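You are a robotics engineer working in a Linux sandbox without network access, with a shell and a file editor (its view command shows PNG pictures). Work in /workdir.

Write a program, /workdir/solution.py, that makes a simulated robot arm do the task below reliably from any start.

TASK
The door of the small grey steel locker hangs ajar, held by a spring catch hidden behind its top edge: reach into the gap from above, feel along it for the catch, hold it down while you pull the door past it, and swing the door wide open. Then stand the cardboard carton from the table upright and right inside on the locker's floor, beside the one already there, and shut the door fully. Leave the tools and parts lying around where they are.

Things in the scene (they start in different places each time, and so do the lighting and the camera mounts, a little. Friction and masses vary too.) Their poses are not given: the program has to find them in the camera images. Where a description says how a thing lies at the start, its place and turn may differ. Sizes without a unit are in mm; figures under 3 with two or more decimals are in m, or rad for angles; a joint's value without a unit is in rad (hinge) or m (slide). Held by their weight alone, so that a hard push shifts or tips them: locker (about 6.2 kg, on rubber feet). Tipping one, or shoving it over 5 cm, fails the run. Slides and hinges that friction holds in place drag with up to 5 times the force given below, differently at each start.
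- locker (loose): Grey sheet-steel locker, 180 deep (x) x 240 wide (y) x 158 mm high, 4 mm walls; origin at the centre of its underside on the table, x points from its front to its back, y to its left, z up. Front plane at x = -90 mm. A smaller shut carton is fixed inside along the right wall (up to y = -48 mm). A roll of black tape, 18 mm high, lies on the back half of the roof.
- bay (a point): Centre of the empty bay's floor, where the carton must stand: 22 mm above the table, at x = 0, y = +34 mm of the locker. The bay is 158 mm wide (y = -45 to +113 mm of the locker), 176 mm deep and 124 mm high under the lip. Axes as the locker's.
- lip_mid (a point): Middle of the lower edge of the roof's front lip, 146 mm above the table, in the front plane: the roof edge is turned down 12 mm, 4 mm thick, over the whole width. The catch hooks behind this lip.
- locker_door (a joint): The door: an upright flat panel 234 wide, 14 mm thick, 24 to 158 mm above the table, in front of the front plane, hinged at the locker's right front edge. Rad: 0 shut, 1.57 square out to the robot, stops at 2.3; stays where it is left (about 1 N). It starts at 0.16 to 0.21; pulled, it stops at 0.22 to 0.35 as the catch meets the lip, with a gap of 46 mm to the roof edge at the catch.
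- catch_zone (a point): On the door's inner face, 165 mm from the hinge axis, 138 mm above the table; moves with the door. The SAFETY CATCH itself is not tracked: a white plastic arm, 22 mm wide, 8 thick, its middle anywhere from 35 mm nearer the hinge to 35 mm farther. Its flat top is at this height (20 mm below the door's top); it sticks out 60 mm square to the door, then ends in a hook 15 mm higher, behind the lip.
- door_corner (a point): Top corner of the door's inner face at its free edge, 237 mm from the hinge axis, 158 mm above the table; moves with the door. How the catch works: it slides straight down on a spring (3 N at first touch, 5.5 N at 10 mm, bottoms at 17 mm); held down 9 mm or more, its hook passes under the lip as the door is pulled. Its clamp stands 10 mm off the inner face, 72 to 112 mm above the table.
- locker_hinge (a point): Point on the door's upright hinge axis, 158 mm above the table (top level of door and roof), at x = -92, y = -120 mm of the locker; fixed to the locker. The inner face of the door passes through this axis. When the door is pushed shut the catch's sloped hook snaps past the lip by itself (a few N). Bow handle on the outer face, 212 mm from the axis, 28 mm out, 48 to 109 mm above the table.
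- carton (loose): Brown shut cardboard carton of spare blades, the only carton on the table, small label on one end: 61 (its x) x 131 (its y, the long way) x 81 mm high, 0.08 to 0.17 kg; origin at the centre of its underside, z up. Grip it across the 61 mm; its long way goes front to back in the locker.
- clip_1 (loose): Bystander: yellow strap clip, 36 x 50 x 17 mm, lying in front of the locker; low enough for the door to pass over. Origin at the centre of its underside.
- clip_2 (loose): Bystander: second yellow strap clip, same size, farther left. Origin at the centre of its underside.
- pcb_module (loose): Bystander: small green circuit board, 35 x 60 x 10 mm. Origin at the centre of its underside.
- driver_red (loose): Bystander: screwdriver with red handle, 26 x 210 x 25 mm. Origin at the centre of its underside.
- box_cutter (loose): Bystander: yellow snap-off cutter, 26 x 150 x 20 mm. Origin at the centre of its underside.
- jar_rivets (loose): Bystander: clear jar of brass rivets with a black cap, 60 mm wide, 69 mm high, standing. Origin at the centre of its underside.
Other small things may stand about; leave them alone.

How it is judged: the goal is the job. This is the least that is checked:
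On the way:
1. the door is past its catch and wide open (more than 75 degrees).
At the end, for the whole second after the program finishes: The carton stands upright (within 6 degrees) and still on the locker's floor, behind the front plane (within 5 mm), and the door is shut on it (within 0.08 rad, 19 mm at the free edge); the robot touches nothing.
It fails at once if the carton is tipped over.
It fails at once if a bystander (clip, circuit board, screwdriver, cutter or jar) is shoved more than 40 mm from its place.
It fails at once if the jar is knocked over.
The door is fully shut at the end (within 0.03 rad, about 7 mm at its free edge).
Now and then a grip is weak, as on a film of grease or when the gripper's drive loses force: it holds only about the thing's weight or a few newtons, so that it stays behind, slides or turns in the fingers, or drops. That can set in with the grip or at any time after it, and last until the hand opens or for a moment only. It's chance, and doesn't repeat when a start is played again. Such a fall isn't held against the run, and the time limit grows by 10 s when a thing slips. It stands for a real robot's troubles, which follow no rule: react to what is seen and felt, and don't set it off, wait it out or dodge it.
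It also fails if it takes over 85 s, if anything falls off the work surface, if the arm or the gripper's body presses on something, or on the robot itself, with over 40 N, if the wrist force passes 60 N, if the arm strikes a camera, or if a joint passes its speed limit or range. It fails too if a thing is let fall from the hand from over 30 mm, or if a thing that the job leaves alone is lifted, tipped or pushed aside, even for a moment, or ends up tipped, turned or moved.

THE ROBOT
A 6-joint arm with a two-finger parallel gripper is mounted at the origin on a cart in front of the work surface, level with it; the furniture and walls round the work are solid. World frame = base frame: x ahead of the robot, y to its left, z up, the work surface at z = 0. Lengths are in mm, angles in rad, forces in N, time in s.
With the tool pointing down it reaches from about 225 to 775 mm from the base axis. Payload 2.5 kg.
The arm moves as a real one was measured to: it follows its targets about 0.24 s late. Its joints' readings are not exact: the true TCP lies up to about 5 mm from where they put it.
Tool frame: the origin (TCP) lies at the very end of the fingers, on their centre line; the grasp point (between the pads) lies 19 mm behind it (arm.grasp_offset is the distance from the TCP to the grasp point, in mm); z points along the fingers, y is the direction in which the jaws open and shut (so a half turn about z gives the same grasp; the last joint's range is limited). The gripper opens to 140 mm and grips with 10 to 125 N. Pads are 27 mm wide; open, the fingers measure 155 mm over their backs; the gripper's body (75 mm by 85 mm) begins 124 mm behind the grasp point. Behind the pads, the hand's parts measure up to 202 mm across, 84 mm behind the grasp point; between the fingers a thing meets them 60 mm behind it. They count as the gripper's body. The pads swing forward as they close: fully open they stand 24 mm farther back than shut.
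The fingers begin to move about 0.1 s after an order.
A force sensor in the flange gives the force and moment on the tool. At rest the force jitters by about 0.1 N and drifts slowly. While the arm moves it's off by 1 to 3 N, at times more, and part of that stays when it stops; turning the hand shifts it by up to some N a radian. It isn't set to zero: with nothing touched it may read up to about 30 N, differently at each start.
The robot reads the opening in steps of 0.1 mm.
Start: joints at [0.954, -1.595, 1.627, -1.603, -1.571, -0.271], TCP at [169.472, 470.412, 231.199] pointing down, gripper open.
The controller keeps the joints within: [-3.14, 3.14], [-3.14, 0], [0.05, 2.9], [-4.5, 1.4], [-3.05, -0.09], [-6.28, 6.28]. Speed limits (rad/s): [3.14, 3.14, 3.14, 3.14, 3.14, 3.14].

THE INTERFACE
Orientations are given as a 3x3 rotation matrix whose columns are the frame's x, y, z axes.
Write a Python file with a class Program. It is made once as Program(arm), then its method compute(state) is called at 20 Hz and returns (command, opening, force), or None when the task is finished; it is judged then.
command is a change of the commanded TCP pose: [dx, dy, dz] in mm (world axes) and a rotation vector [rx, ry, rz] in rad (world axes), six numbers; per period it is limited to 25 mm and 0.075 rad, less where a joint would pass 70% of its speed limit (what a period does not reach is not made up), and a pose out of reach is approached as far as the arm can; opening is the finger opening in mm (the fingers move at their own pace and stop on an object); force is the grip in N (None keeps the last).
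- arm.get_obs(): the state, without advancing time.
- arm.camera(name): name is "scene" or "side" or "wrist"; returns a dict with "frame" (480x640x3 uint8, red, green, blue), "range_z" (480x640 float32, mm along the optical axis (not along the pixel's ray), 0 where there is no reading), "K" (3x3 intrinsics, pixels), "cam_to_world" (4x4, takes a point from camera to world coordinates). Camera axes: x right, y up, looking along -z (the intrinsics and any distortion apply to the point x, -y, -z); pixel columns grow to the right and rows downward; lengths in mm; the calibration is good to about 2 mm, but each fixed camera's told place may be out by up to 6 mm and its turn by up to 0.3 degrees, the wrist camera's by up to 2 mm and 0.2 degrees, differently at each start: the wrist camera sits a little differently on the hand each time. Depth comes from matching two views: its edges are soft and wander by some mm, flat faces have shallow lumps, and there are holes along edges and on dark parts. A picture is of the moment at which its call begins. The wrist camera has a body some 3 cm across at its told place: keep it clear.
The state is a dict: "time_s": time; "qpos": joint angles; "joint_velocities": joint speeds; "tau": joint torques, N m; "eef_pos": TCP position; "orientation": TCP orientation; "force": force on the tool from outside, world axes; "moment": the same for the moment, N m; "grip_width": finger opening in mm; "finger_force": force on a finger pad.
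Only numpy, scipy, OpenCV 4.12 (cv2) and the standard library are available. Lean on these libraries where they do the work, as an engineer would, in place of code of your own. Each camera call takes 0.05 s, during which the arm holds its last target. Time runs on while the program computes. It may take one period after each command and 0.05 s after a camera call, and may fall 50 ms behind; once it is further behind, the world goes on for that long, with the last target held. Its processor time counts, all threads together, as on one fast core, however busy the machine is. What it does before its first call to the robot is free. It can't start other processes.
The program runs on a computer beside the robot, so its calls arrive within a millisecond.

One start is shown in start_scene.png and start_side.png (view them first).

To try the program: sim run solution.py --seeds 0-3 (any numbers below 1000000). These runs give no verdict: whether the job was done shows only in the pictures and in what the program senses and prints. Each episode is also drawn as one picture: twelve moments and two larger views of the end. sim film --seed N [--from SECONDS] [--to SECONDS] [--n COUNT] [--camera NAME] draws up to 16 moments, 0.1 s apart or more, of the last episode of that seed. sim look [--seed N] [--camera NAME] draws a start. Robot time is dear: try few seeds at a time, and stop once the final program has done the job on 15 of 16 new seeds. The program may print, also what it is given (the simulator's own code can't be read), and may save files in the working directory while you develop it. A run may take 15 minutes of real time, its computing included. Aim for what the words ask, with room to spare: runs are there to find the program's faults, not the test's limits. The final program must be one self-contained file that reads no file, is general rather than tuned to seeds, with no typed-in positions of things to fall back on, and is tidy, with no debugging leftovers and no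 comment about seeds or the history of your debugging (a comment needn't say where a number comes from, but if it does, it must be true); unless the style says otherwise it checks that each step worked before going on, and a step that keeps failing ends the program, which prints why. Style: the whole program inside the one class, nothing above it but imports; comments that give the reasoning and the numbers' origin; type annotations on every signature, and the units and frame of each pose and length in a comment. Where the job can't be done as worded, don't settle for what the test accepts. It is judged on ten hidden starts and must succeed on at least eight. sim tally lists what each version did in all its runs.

View /workdir/start_scene.png

View /workdir/start_side.png

```bash
cd /workdir; ls -la; sim --help; sim run --help; sim film --help; sim look --help; nproc; python3 -c "import matplotlib; print(matplotlib.__version__)"; python3 --version
```

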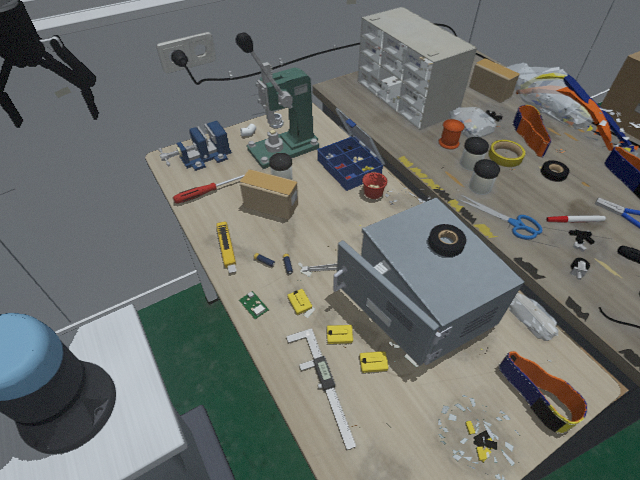

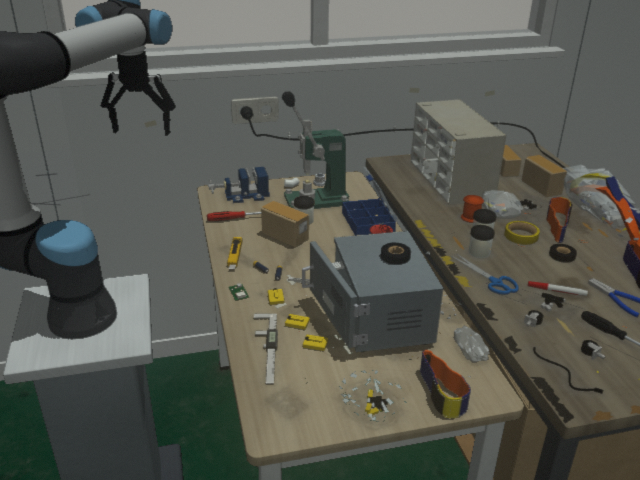

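```text
total 936
drwxr-xr-x  3 agent agent   4096 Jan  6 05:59 .
drwxr-xr-x 23 root  root    4096 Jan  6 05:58 ..
drwxr-xr-x  2 agent agent   4096 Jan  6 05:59 pics
-rw-r--r--  1 agent agent 528187 Jan  1  1970 start_scene.png
-rw-r--r--  1 agent agent 413982 Jan  1  1970 start_side.png
usage: sim [-h] {run,look,film,tally} ...

positional arguments:
  {run,look,film,tally}

options:
  -h, --help            show this help message and exit
usage: sim run [-h] [--seeds SEEDS] [--film] program

positional arguments:
  program

options:
  -h, --help     show this help message and exit
  --seeds SEEDS
  --film
usage: sim film [-h] [--seed SEED] [--from START] [--to STOP] [--n N]
                [--camera CAMERA]

options:
  -h, --help       show this help message and exit
  --seed SEED
  --from START
  --to STOP
  --n N
  --camera CAMERA
usage: sim look [-h] [--seed SEED] [--camera CAMERA]

options:
  -h, --help       show this help message and exit
  --seed SEED
  --camera CAMERA
4
Python 3.13.15
Traceback (most recent call last):
  File "<string>", line 1, in <module>
    import matplotlib; print(matplotlib.__version__)
    ^^^^^^^^^^^^^^^^^
ModuleNotFoundError: No module named 'matplotlib'
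```

```bash
cd /workdir; mkdir -p dev; cat > dev/cap.py <<'E'
import numpy as np, pickle, time, os
class Program:
    def __init__(s, arm):
        s.arm=arm
        d={n:arm.camera(n) for n in ('scene','side','wrist')}
        d['obs']=arm.get_obs()
        np.set_printoptions(precision=3,suppress=True)
        print(d['obs'], arm.grasp_offset, [a for a in dir(arm) if a[0]!='_'])
        for n in ('scene','side','wrist'): print(n,d[n].keys(),d[n]['K'],d[n]['cam_to_world'])
        i=0
        while os.path.exists(f'cap{i}.pkl'): i+=1
        pickle.dump(d,open(f'cap{i}.pkl','wb')); print(i, os.getcwd())
    def compute(s,st): return None
E
time sim run dev/cap.py --seeds 0-3; ls . pics
```

```text
seed 0: ran (1.45 s)
  peaks (forces smoothed over 0.04 s; joint_speed as a share of its limit): {'wrist_N': 0.03, 'joint_speed': 0.0}
  printed:
    {'time_s': 0.15, 'qpos': array([ 0.954, -1.594,  1.627, -1.604, -1.571, -0.271]), 'joint_velocities': array([-0.   ,  0.   ,  0.   ,  0.   , -0.001,  0.   ]), 'tau': array([  0.007, -22.348, -23.721,  -2.645,   0.004,  -0.003]), 'eef_pos': array([169.482, 470.418, 231.195]), 'orientation': array([[ 0.339,  0.941,  0.   ],
           [ 0.941, -0.339,  0.   ],
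           [ 0.   ,  0.   , -1.   ]]), 'force': array([  4.051,   7.175, -11.928]), 'moment': array([ 0.175, -0.239, -0.076]), 'finger_force': 0.0, 'grip_width': 140.007} 18.8 ['Unreachable', 'camera', 'get_obs', 'grasp_offset']
    scene dict_keys(['frame', 'range_z', 'K', 'cam_to_world']) [[428.949   0.    322.838]
     [  0.    428.949 234.398]
     [  0.      0.      1.   ]] [[   0.863    0.384   -0.328  237.341]
     [  -0.505    0.625   -0.595 -485.303]
     [  -0.023    0.679    0.733  748.528]
     [   0.       0.       0.       1.   ]]
    side dict_keys(['frame', 'range_z', 'K', 'cam_to_world']) [[659.062   0.    314.302]
     [  0.    659.062 238.404]
     [  0.      0.      1.   ]] [[    0.969     0.144    -0.202   209.505]
     [   -0.248     0.494    -0.833 -1285.092]
     [   -0.02      0.857     0.514   931.144]
     [    0.        0.        0.        1.   ]]
    wrist dict_keys(['frame', 'range_z', 'K', 'cam_to_world']) [[448.347   0.    321.044]
     [  0.    448.347 236.76 ]
     [  0.      0.      1.   ]] [[  0.941   0.328   0.086 177.472]
     [ -0.339   0.911   0.234 556.354]
     [ -0.002  -0.249   0.968 454.853]
     [  0.      0.      0.      1.   ]]
    0 /workdir
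seed 1: ran (1.45 s)
  peaks (forces smoothed over 0.04 s; joint_speed as a share of its limit): {'wrist_N': 0.03, 'joint_speed': 0.0}
  printed:
    {'time_s': 0.15, 'qpos': array([ 0.954, -1.594,  1.627, -1.603, -1.571, -0.271]), 'joint_velocities': array([-0.001,  0.001, -0.   , -0.   , -0.001, -0.001]), 'tau': array([ -0.004, -22.352, -23.72 ,  -2.654,   0.005,  -0.   ]), 'eef_pos': array([169.462, 470.409, 231.195]), 'orientation': array([[ 0.339,  0.941, -0.   ],
           [ 0.941, -0.339, -0.   ],
           [-0.   , -0.   , -1.   ]]), 'force': array([ 0.951, -7.291, -3.08 ]), 'moment': array([-0.069,  0.024, -0.076]), 'finger_force': 0.0, 'grip_width': 140.007} 18.8 ['Unreachable', 'camera', 'get_obs', 'grasp_offset']
    scene dict_keys(['frame', 'range_z', 'K', 'cam_to_world']) [[428.949   0.    322.838]
     [  0.    428.949 234.398]
     [  0.      0.      1.   ]] [[   0.861    0.371   -0.347  253.512]
     [  -0.509    0.626   -0.591 -466.918]
     [  -0.002    0.686    0.728  751.197]
     [   0.       0.       0.       1.   ]]
    side dict_keys(['frame', 'range_z', 'K', 'cam_to_world']) [[659.062   0.    314.302]
     [  0.    659.062 238.404]
     [  0.      0.      1.   ]] [[    0.972     0.133    -0.192   227.088]
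     [   -0.234     0.522    -0.821 -1280.1  ]
     [   -0.009     0.843     0.538   954.346]
     [    0.        0.        0.        1.   ]]
    wrist dict_keys(['frame', 'range_z', 'K', 'cam_to_world']) [[448.347   0.    321.044]
     [  0.    448.347 236.76 ]
     [  0.      0.      1.   ]] [[  0.941   0.328   0.086 177.471]
     [ -0.339   0.911   0.234 556.354]
     [ -0.002  -0.249   0.968 454.855]
     [  0.      0.      0.      1.   ]]
    2 /workdir
seed 2: ran (1.45 s)
  peaks (forces smoothed over 0.04 s; joint_speed as a share of its limit): {'wrist_N': 0.03, 'joint_speed': 0.0}
  printed:
    {'time_s': 0.15, 'qpos': array([ 0.954, -1.594,  1.627, -1.604, -1.571, -0.271]), 'joint_velocities': array([-0.001,  0.001,  0.001, -0.001,  0.   , -0.   ]), 'tau': array([ -0.002, -22.344, -23.714,  -2.646,  -0.002,  -0.003]), 'eef_pos': array([169.468, 470.416, 231.184]), 'orientation': array([[ 0.339,  0.941,  0.   ],
           [ 0.941, -0.339, -0.   ],
           [-0.   ,  0.   , -1.   ]]), 'force': array([ -0.379,  -2.355, -10.28 ]), 'moment': array([ 0.09 ,  0.152, -0.034]), 'finger_force': 0.0, 'grip_width': 140.007} 18.8 ['Unreachable', 'camera', 'get_obs', 'grasp_offset']
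    scene dict_keys(['frame', 'range_z', 'K', 'cam_to_world']) [[428.949   0.    322.838]
     [  0.    428.949 234.398]
     [  0.      0.      1.   ]] [[   0.868    0.365   -0.338  232.676]
     [  -0.497    0.64    -0.585 -485.603]
     [   0.003    0.676    0.737  757.12 ]
     [   0.       0.       0.       1.   ]]
    side dict_keys(['frame', 'range_z', 'K', 'cam_to_world']) [[659.062   0.    314.302]
     [  0.    659.062 238.404]
     [  0.      0.      1.   ]] [[    0.971     0.133    -0.197   232.167]
     [   -0.238     0.492    -0.838 -1285.153]
     [   -0.015     0.86      0.51    949.433]
     [    0.        0.        0.        1.   ]]
    wrist dict_keys(['frame', 'range_z', 'K', 'cam_to_world']) [[448.347   0.    321.044]
     [  0.    448.347 236.76 ]
     [  0.      0.      1.   ]] [[  0.941   0.328   0.086 177.47 ]
     [ -0.339   0.911   0.234 556.352]
     [ -0.002  -0.249   0.968 454.858]
     [  0.      0.      0.      1.   ]]
    3 /workdir
seed 3: ran (1.45 s)
  peaks (forces smoothed over 0.04 s; joint_speed as a share of its limit): {'wrist_N': 0.03, 'joint_speed': 0.0}
  printed:
    {'time_s': 0.15, 'qpos': array([ 0.954, -1.594,  1.627, -1.604, -1.571, -0.271]), 'joint_velocities': array([-0., -0.,  0.,  0.,  0., -0.]), 'tau': array([  0.001, -22.346, -23.726,  -2.638,   0.007,   0.006]), 'eef_pos': array([169.466, 470.416, 231.176]), 'orientation': array([[ 0.339,  0.941, -0.   ],
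           [ 0.941, -0.339, -0.   ],
           [-0.   , -0.   , -1.   ]]), 'force': array([3.53 , 0.269, 0.868]), 'moment': array([ 0.016, -0.041, -0.029]), 'finger_force': 0.0, 'grip_width': 140.007} 18.8 ['Unreachable', 'camera', 'get_obs', 'grasp_offset']
    scene dict_keys(['frame', 'range_z', 'K', 'cam_to_world']) [[428.949   0.    322.838]
     [  0.    428.949 234.398]
     [  0.      0.      1.   ]] [[   0.887    0.324   -0.329  242.229]
     [  -0.462    0.652   -0.602 -473.927]
     [   0.019    0.685    0.728  761.384]
     [   0.       0.       0.       1.   ]]
    side dict_keys(['frame', 'range_z', 'K', 'cam_to_world']) [[659.062   0.    314.302]
     [  0.    659.062 238.404]
     [  0.      0.      1.   ]] [[    0.973     0.098    -0.208   209.119]
     [   -0.228     0.514    -0.827 -1287.61 ]
     [    0.026     0.852     0.523   946.13 ]
     [    0.        0.        0.        1.   ]]
    wrist dict_keys(['frame', 'range_z', 'K', 'cam_to_world']) [[448.347   0.    321.044]
     [  0.    448.347 236.76 ]
     [  0.      0.      1.   ]] [[  0.941   0.328   0.086 177.471]
     [ -0.339   0.911   0.234 556.353]
     [ -0.002  -0.249   0.968 454.854]
     [  0.      0.      0.      1.   ]]
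    1 /workdir
4 run
.:
cap0.pkl
cap1.pkl
cap2.pkl
cap3.pkl
dev
pics
start_scene.png
start_side.png

pics:

real	0m28.690s
user	0m0.105s
sys	0m0.029s
```

```bash
cd /workdir; mv cap*.pkl dev/; cat > dev/u.py <<'E'
import numpy as np, pickle, cv2
np.set_printoptions(precision=3,suppress=True,linewidth=200)
def cloud(c):
    z=c['range_z'];K=c['K'];v,u=np.indices(z.shape)
    p=np.stack([(u-K[0,2])/K[0,0]*z,-(v-K[1,2])/K[1,1]*z,-z],-1)
    T=c['cam_to_world'];P=p@T[:3,:3].T+T[:3,3]
    return P[z>0],c['frame'][z>0]
def ortho(P,C,x0=200,x1=950,y0=-450,y1=550,s=1.0):
    H=int((x1-x0)*s);W=int((y1-y0)*s)
    im=np.zeros((H,W,3),np.uint8);hz=np.zeros((H,W),np.uint8)
    m=(P[:,0]>x0)&(P[:,0]<x1)&(P[:,1]>y0)&(P[:,1]<y1)&(P[:,2]<220)&(P[:,2]>-30)
    P=P[m];C=C[m];o=np.argsort(P[:,2]);P=P[o];C=C[o]
    r=((x1-P[:,0])*s).astype(int);c=((y1-P[:,1])*s).astype(int)
    rr=np.clip((r[:,None]+[0,0,1,1]).ravel(),0,H-1);cc=np.clip((c[:,None]+[0,1,0,1]).ravel(),0,W-1)
    im[rr,cc]=np.repeat(C[:,::-1],4,0);hz[rr,cc]=np.repeat(np.clip(P[:,2]*1.3+20,0,255),4)
    hz=cv2.applyColorMap(hz,cv2.COLORMAP_TURBO)
    for I in (im,hz):
      for x in range(-1000,1000,100):
        cv2.putText(I,str(x),(0,int((x1-x)*s)),0,.4,(255,255,255));cv2.putText(I,str(x),(int((y1-x)*s),10),0,.4,(255,255,255))
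        for y in range(-1000,1000,100): cv2.circle(I,(int((y1-y)*s),int((x1-x)*s)),2,(0,0,255),-1)
    return im,hz
E
cd dev; python3 -c "
from u import *
L=[]
for i in range(4):
    d=pickle.load(open(f'cap{i}.pkl','rb'))
    a,b=ortho(*cloud(d['scene']));L.append(a)
    if i==0: cv2.imwrite('h.png',np.vstack([b,ortho(*cloud(d['side']))[1]])); cv2.imwrite('w.png',d['wrist']['frame'][...,::-1])
cv2.imwrite('o.png',np.vstack([np.hstack(L[:2]),np.hstack(L[2:])]))
"; ls /workdir/pics
```

View /workdir/dev/o.png

View /workdir/dev/h.png

View /workdir/dev/w.png

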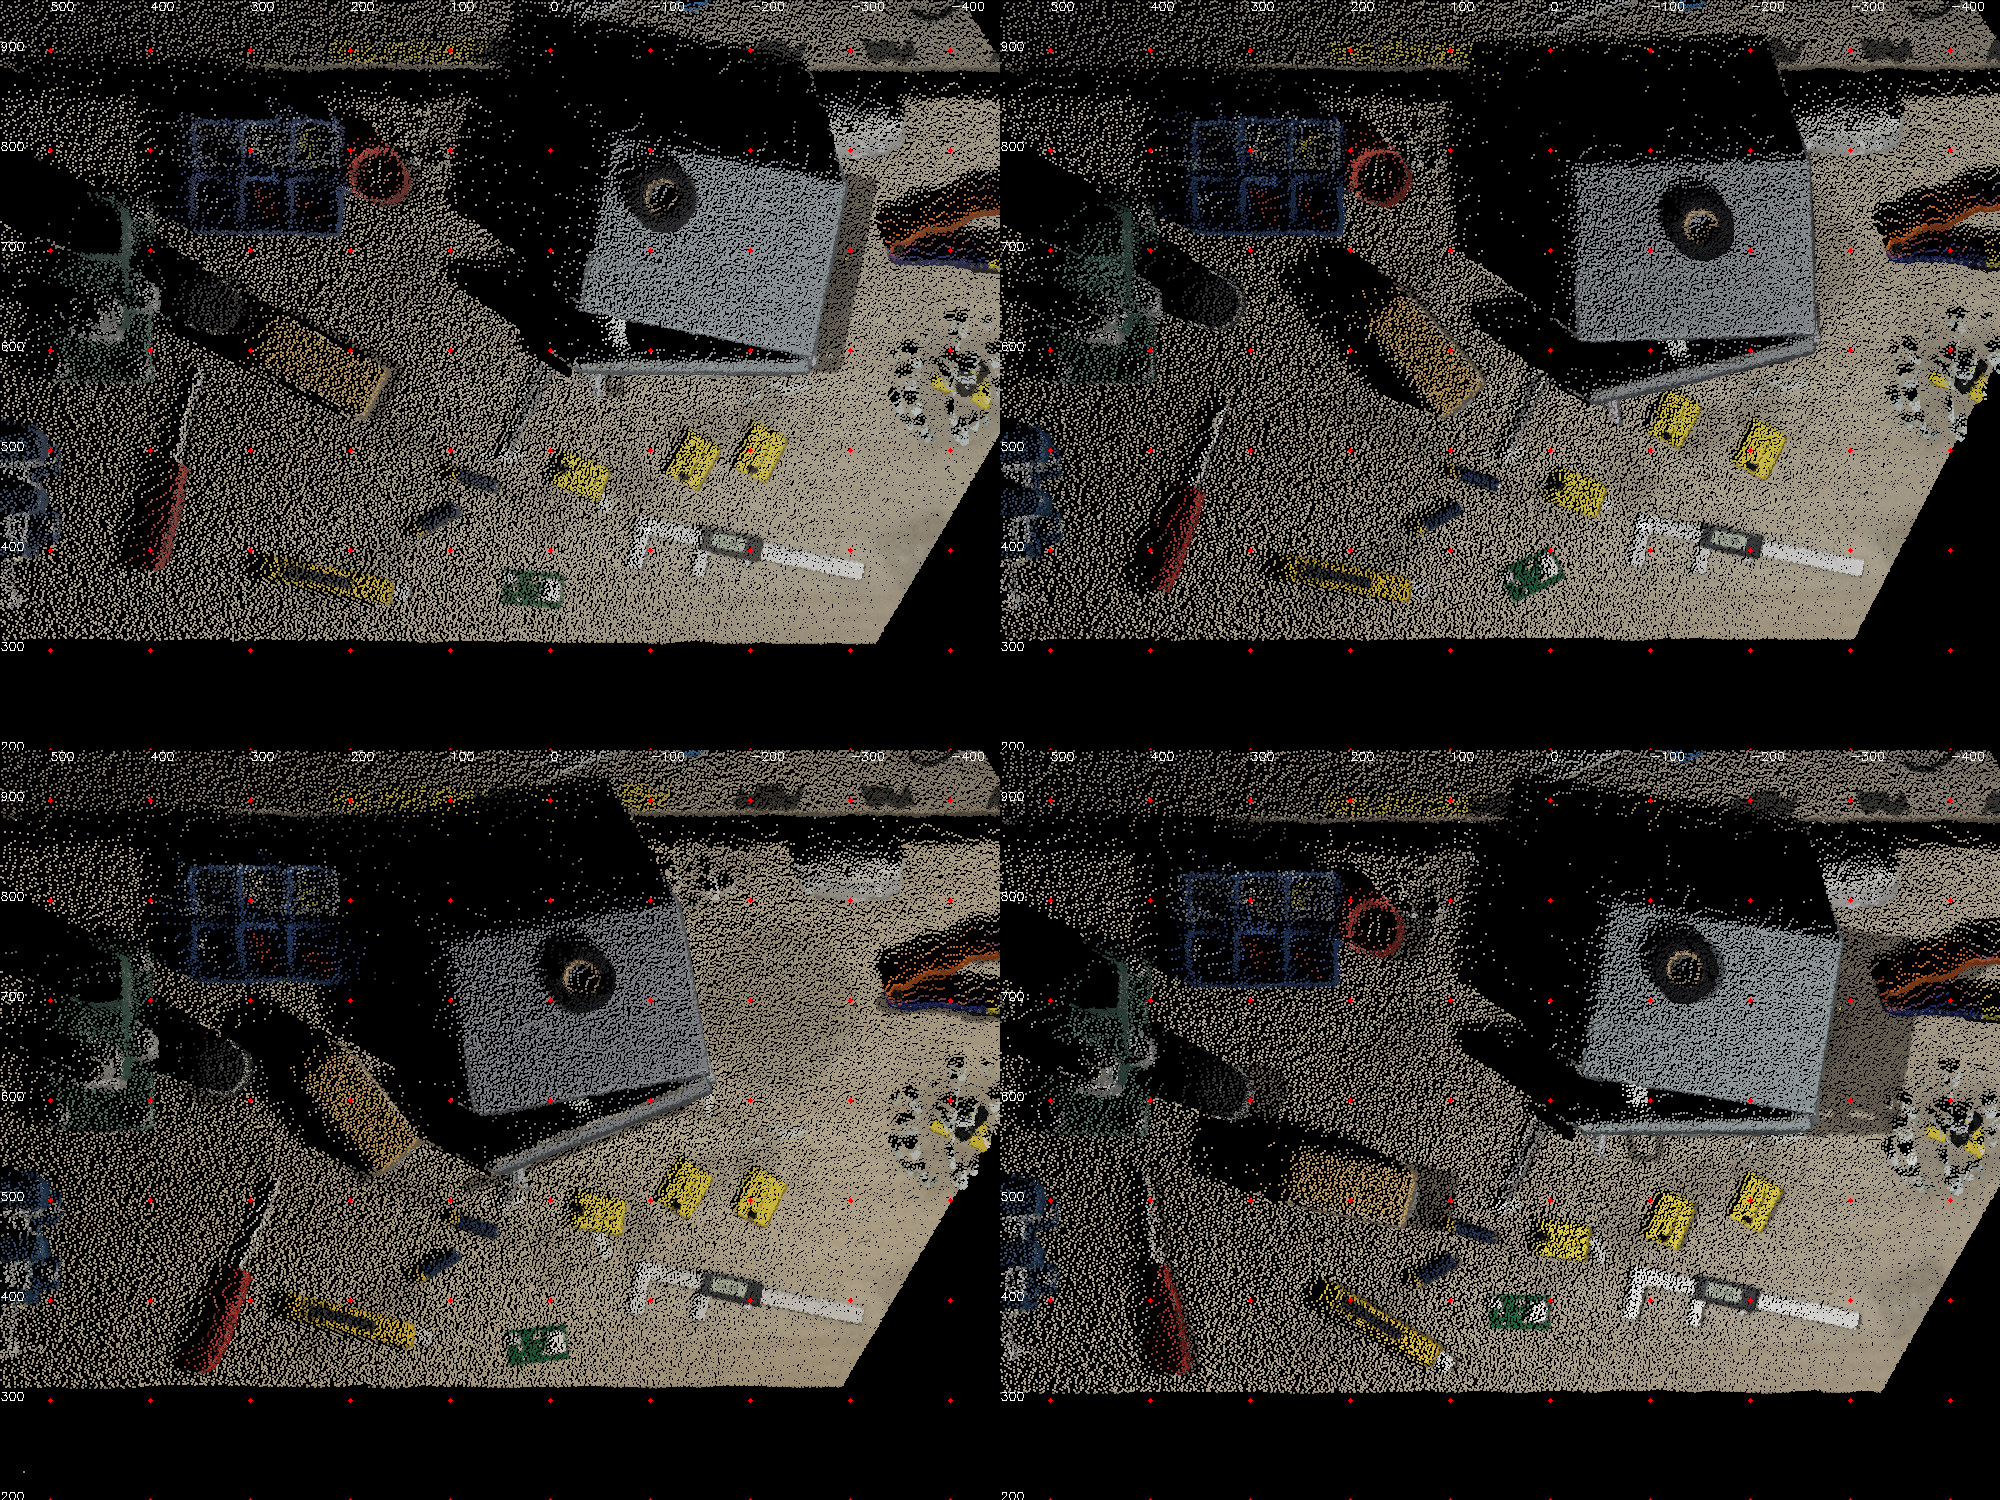

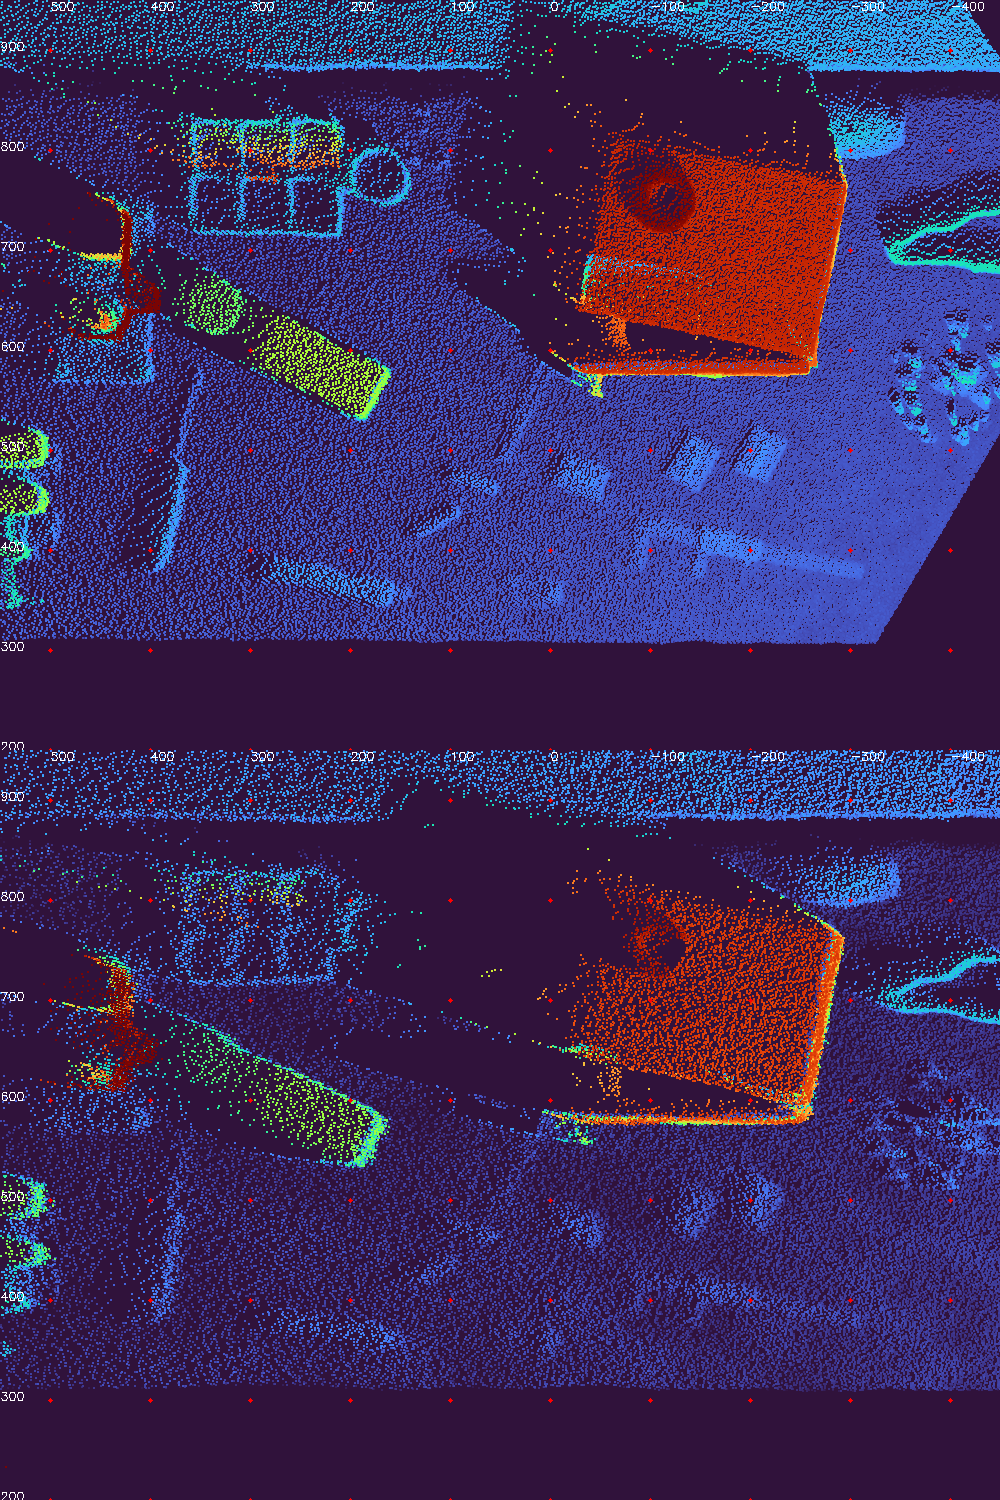

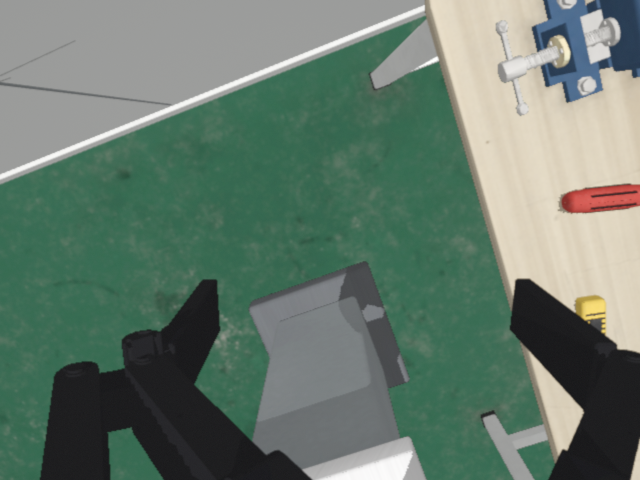

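```bash
cd /workdir; for s in 4 5 6 7 8 9 10 11 12 13 14 15; do sim look --seed $s --camera scene; done; ls pics; python3 -c "
import cv2,glob,numpy as np
f=sorted(glob.glob('pics/*'));I=[cv2.imread(x) for x in f];print(I[0].shape)
I=[cv2.resize(i,(640,480))[90:440,130:600] for i in I]
cv2.imwrite('dev/m.png',np.vstack([np.hstack(I[k:k+4]) for k in (0,4,8)]))"
```

View /workdir/dev/m.png

```text
picture: /workdir/pics/look_1.png
picture: /workdir/pics/look_2.png
picture: /workdir/pics/look_3.png
picture: /workdir/pics/look_4.png
picture: /workdir/pics/look_5.png
picture: /workdir/pics/look_6.png
picture: /workdir/pics/look_7.png
picture: /workdir/pics/look_8.png
picture: /workdir/pics/look_9.png
picture: /workdir/pics/look_10.png
picture: /workdir/pics/look_11.png
picture: /workdir/pics/look_12.png
look_1.png
look_10.png
look_11.png
look_12.png
look_2.png
look_3.png
look_4.png
look_5.png
look_6.png
look_7.png
look_8.png
look_9.png
(480, 640, 3)
```

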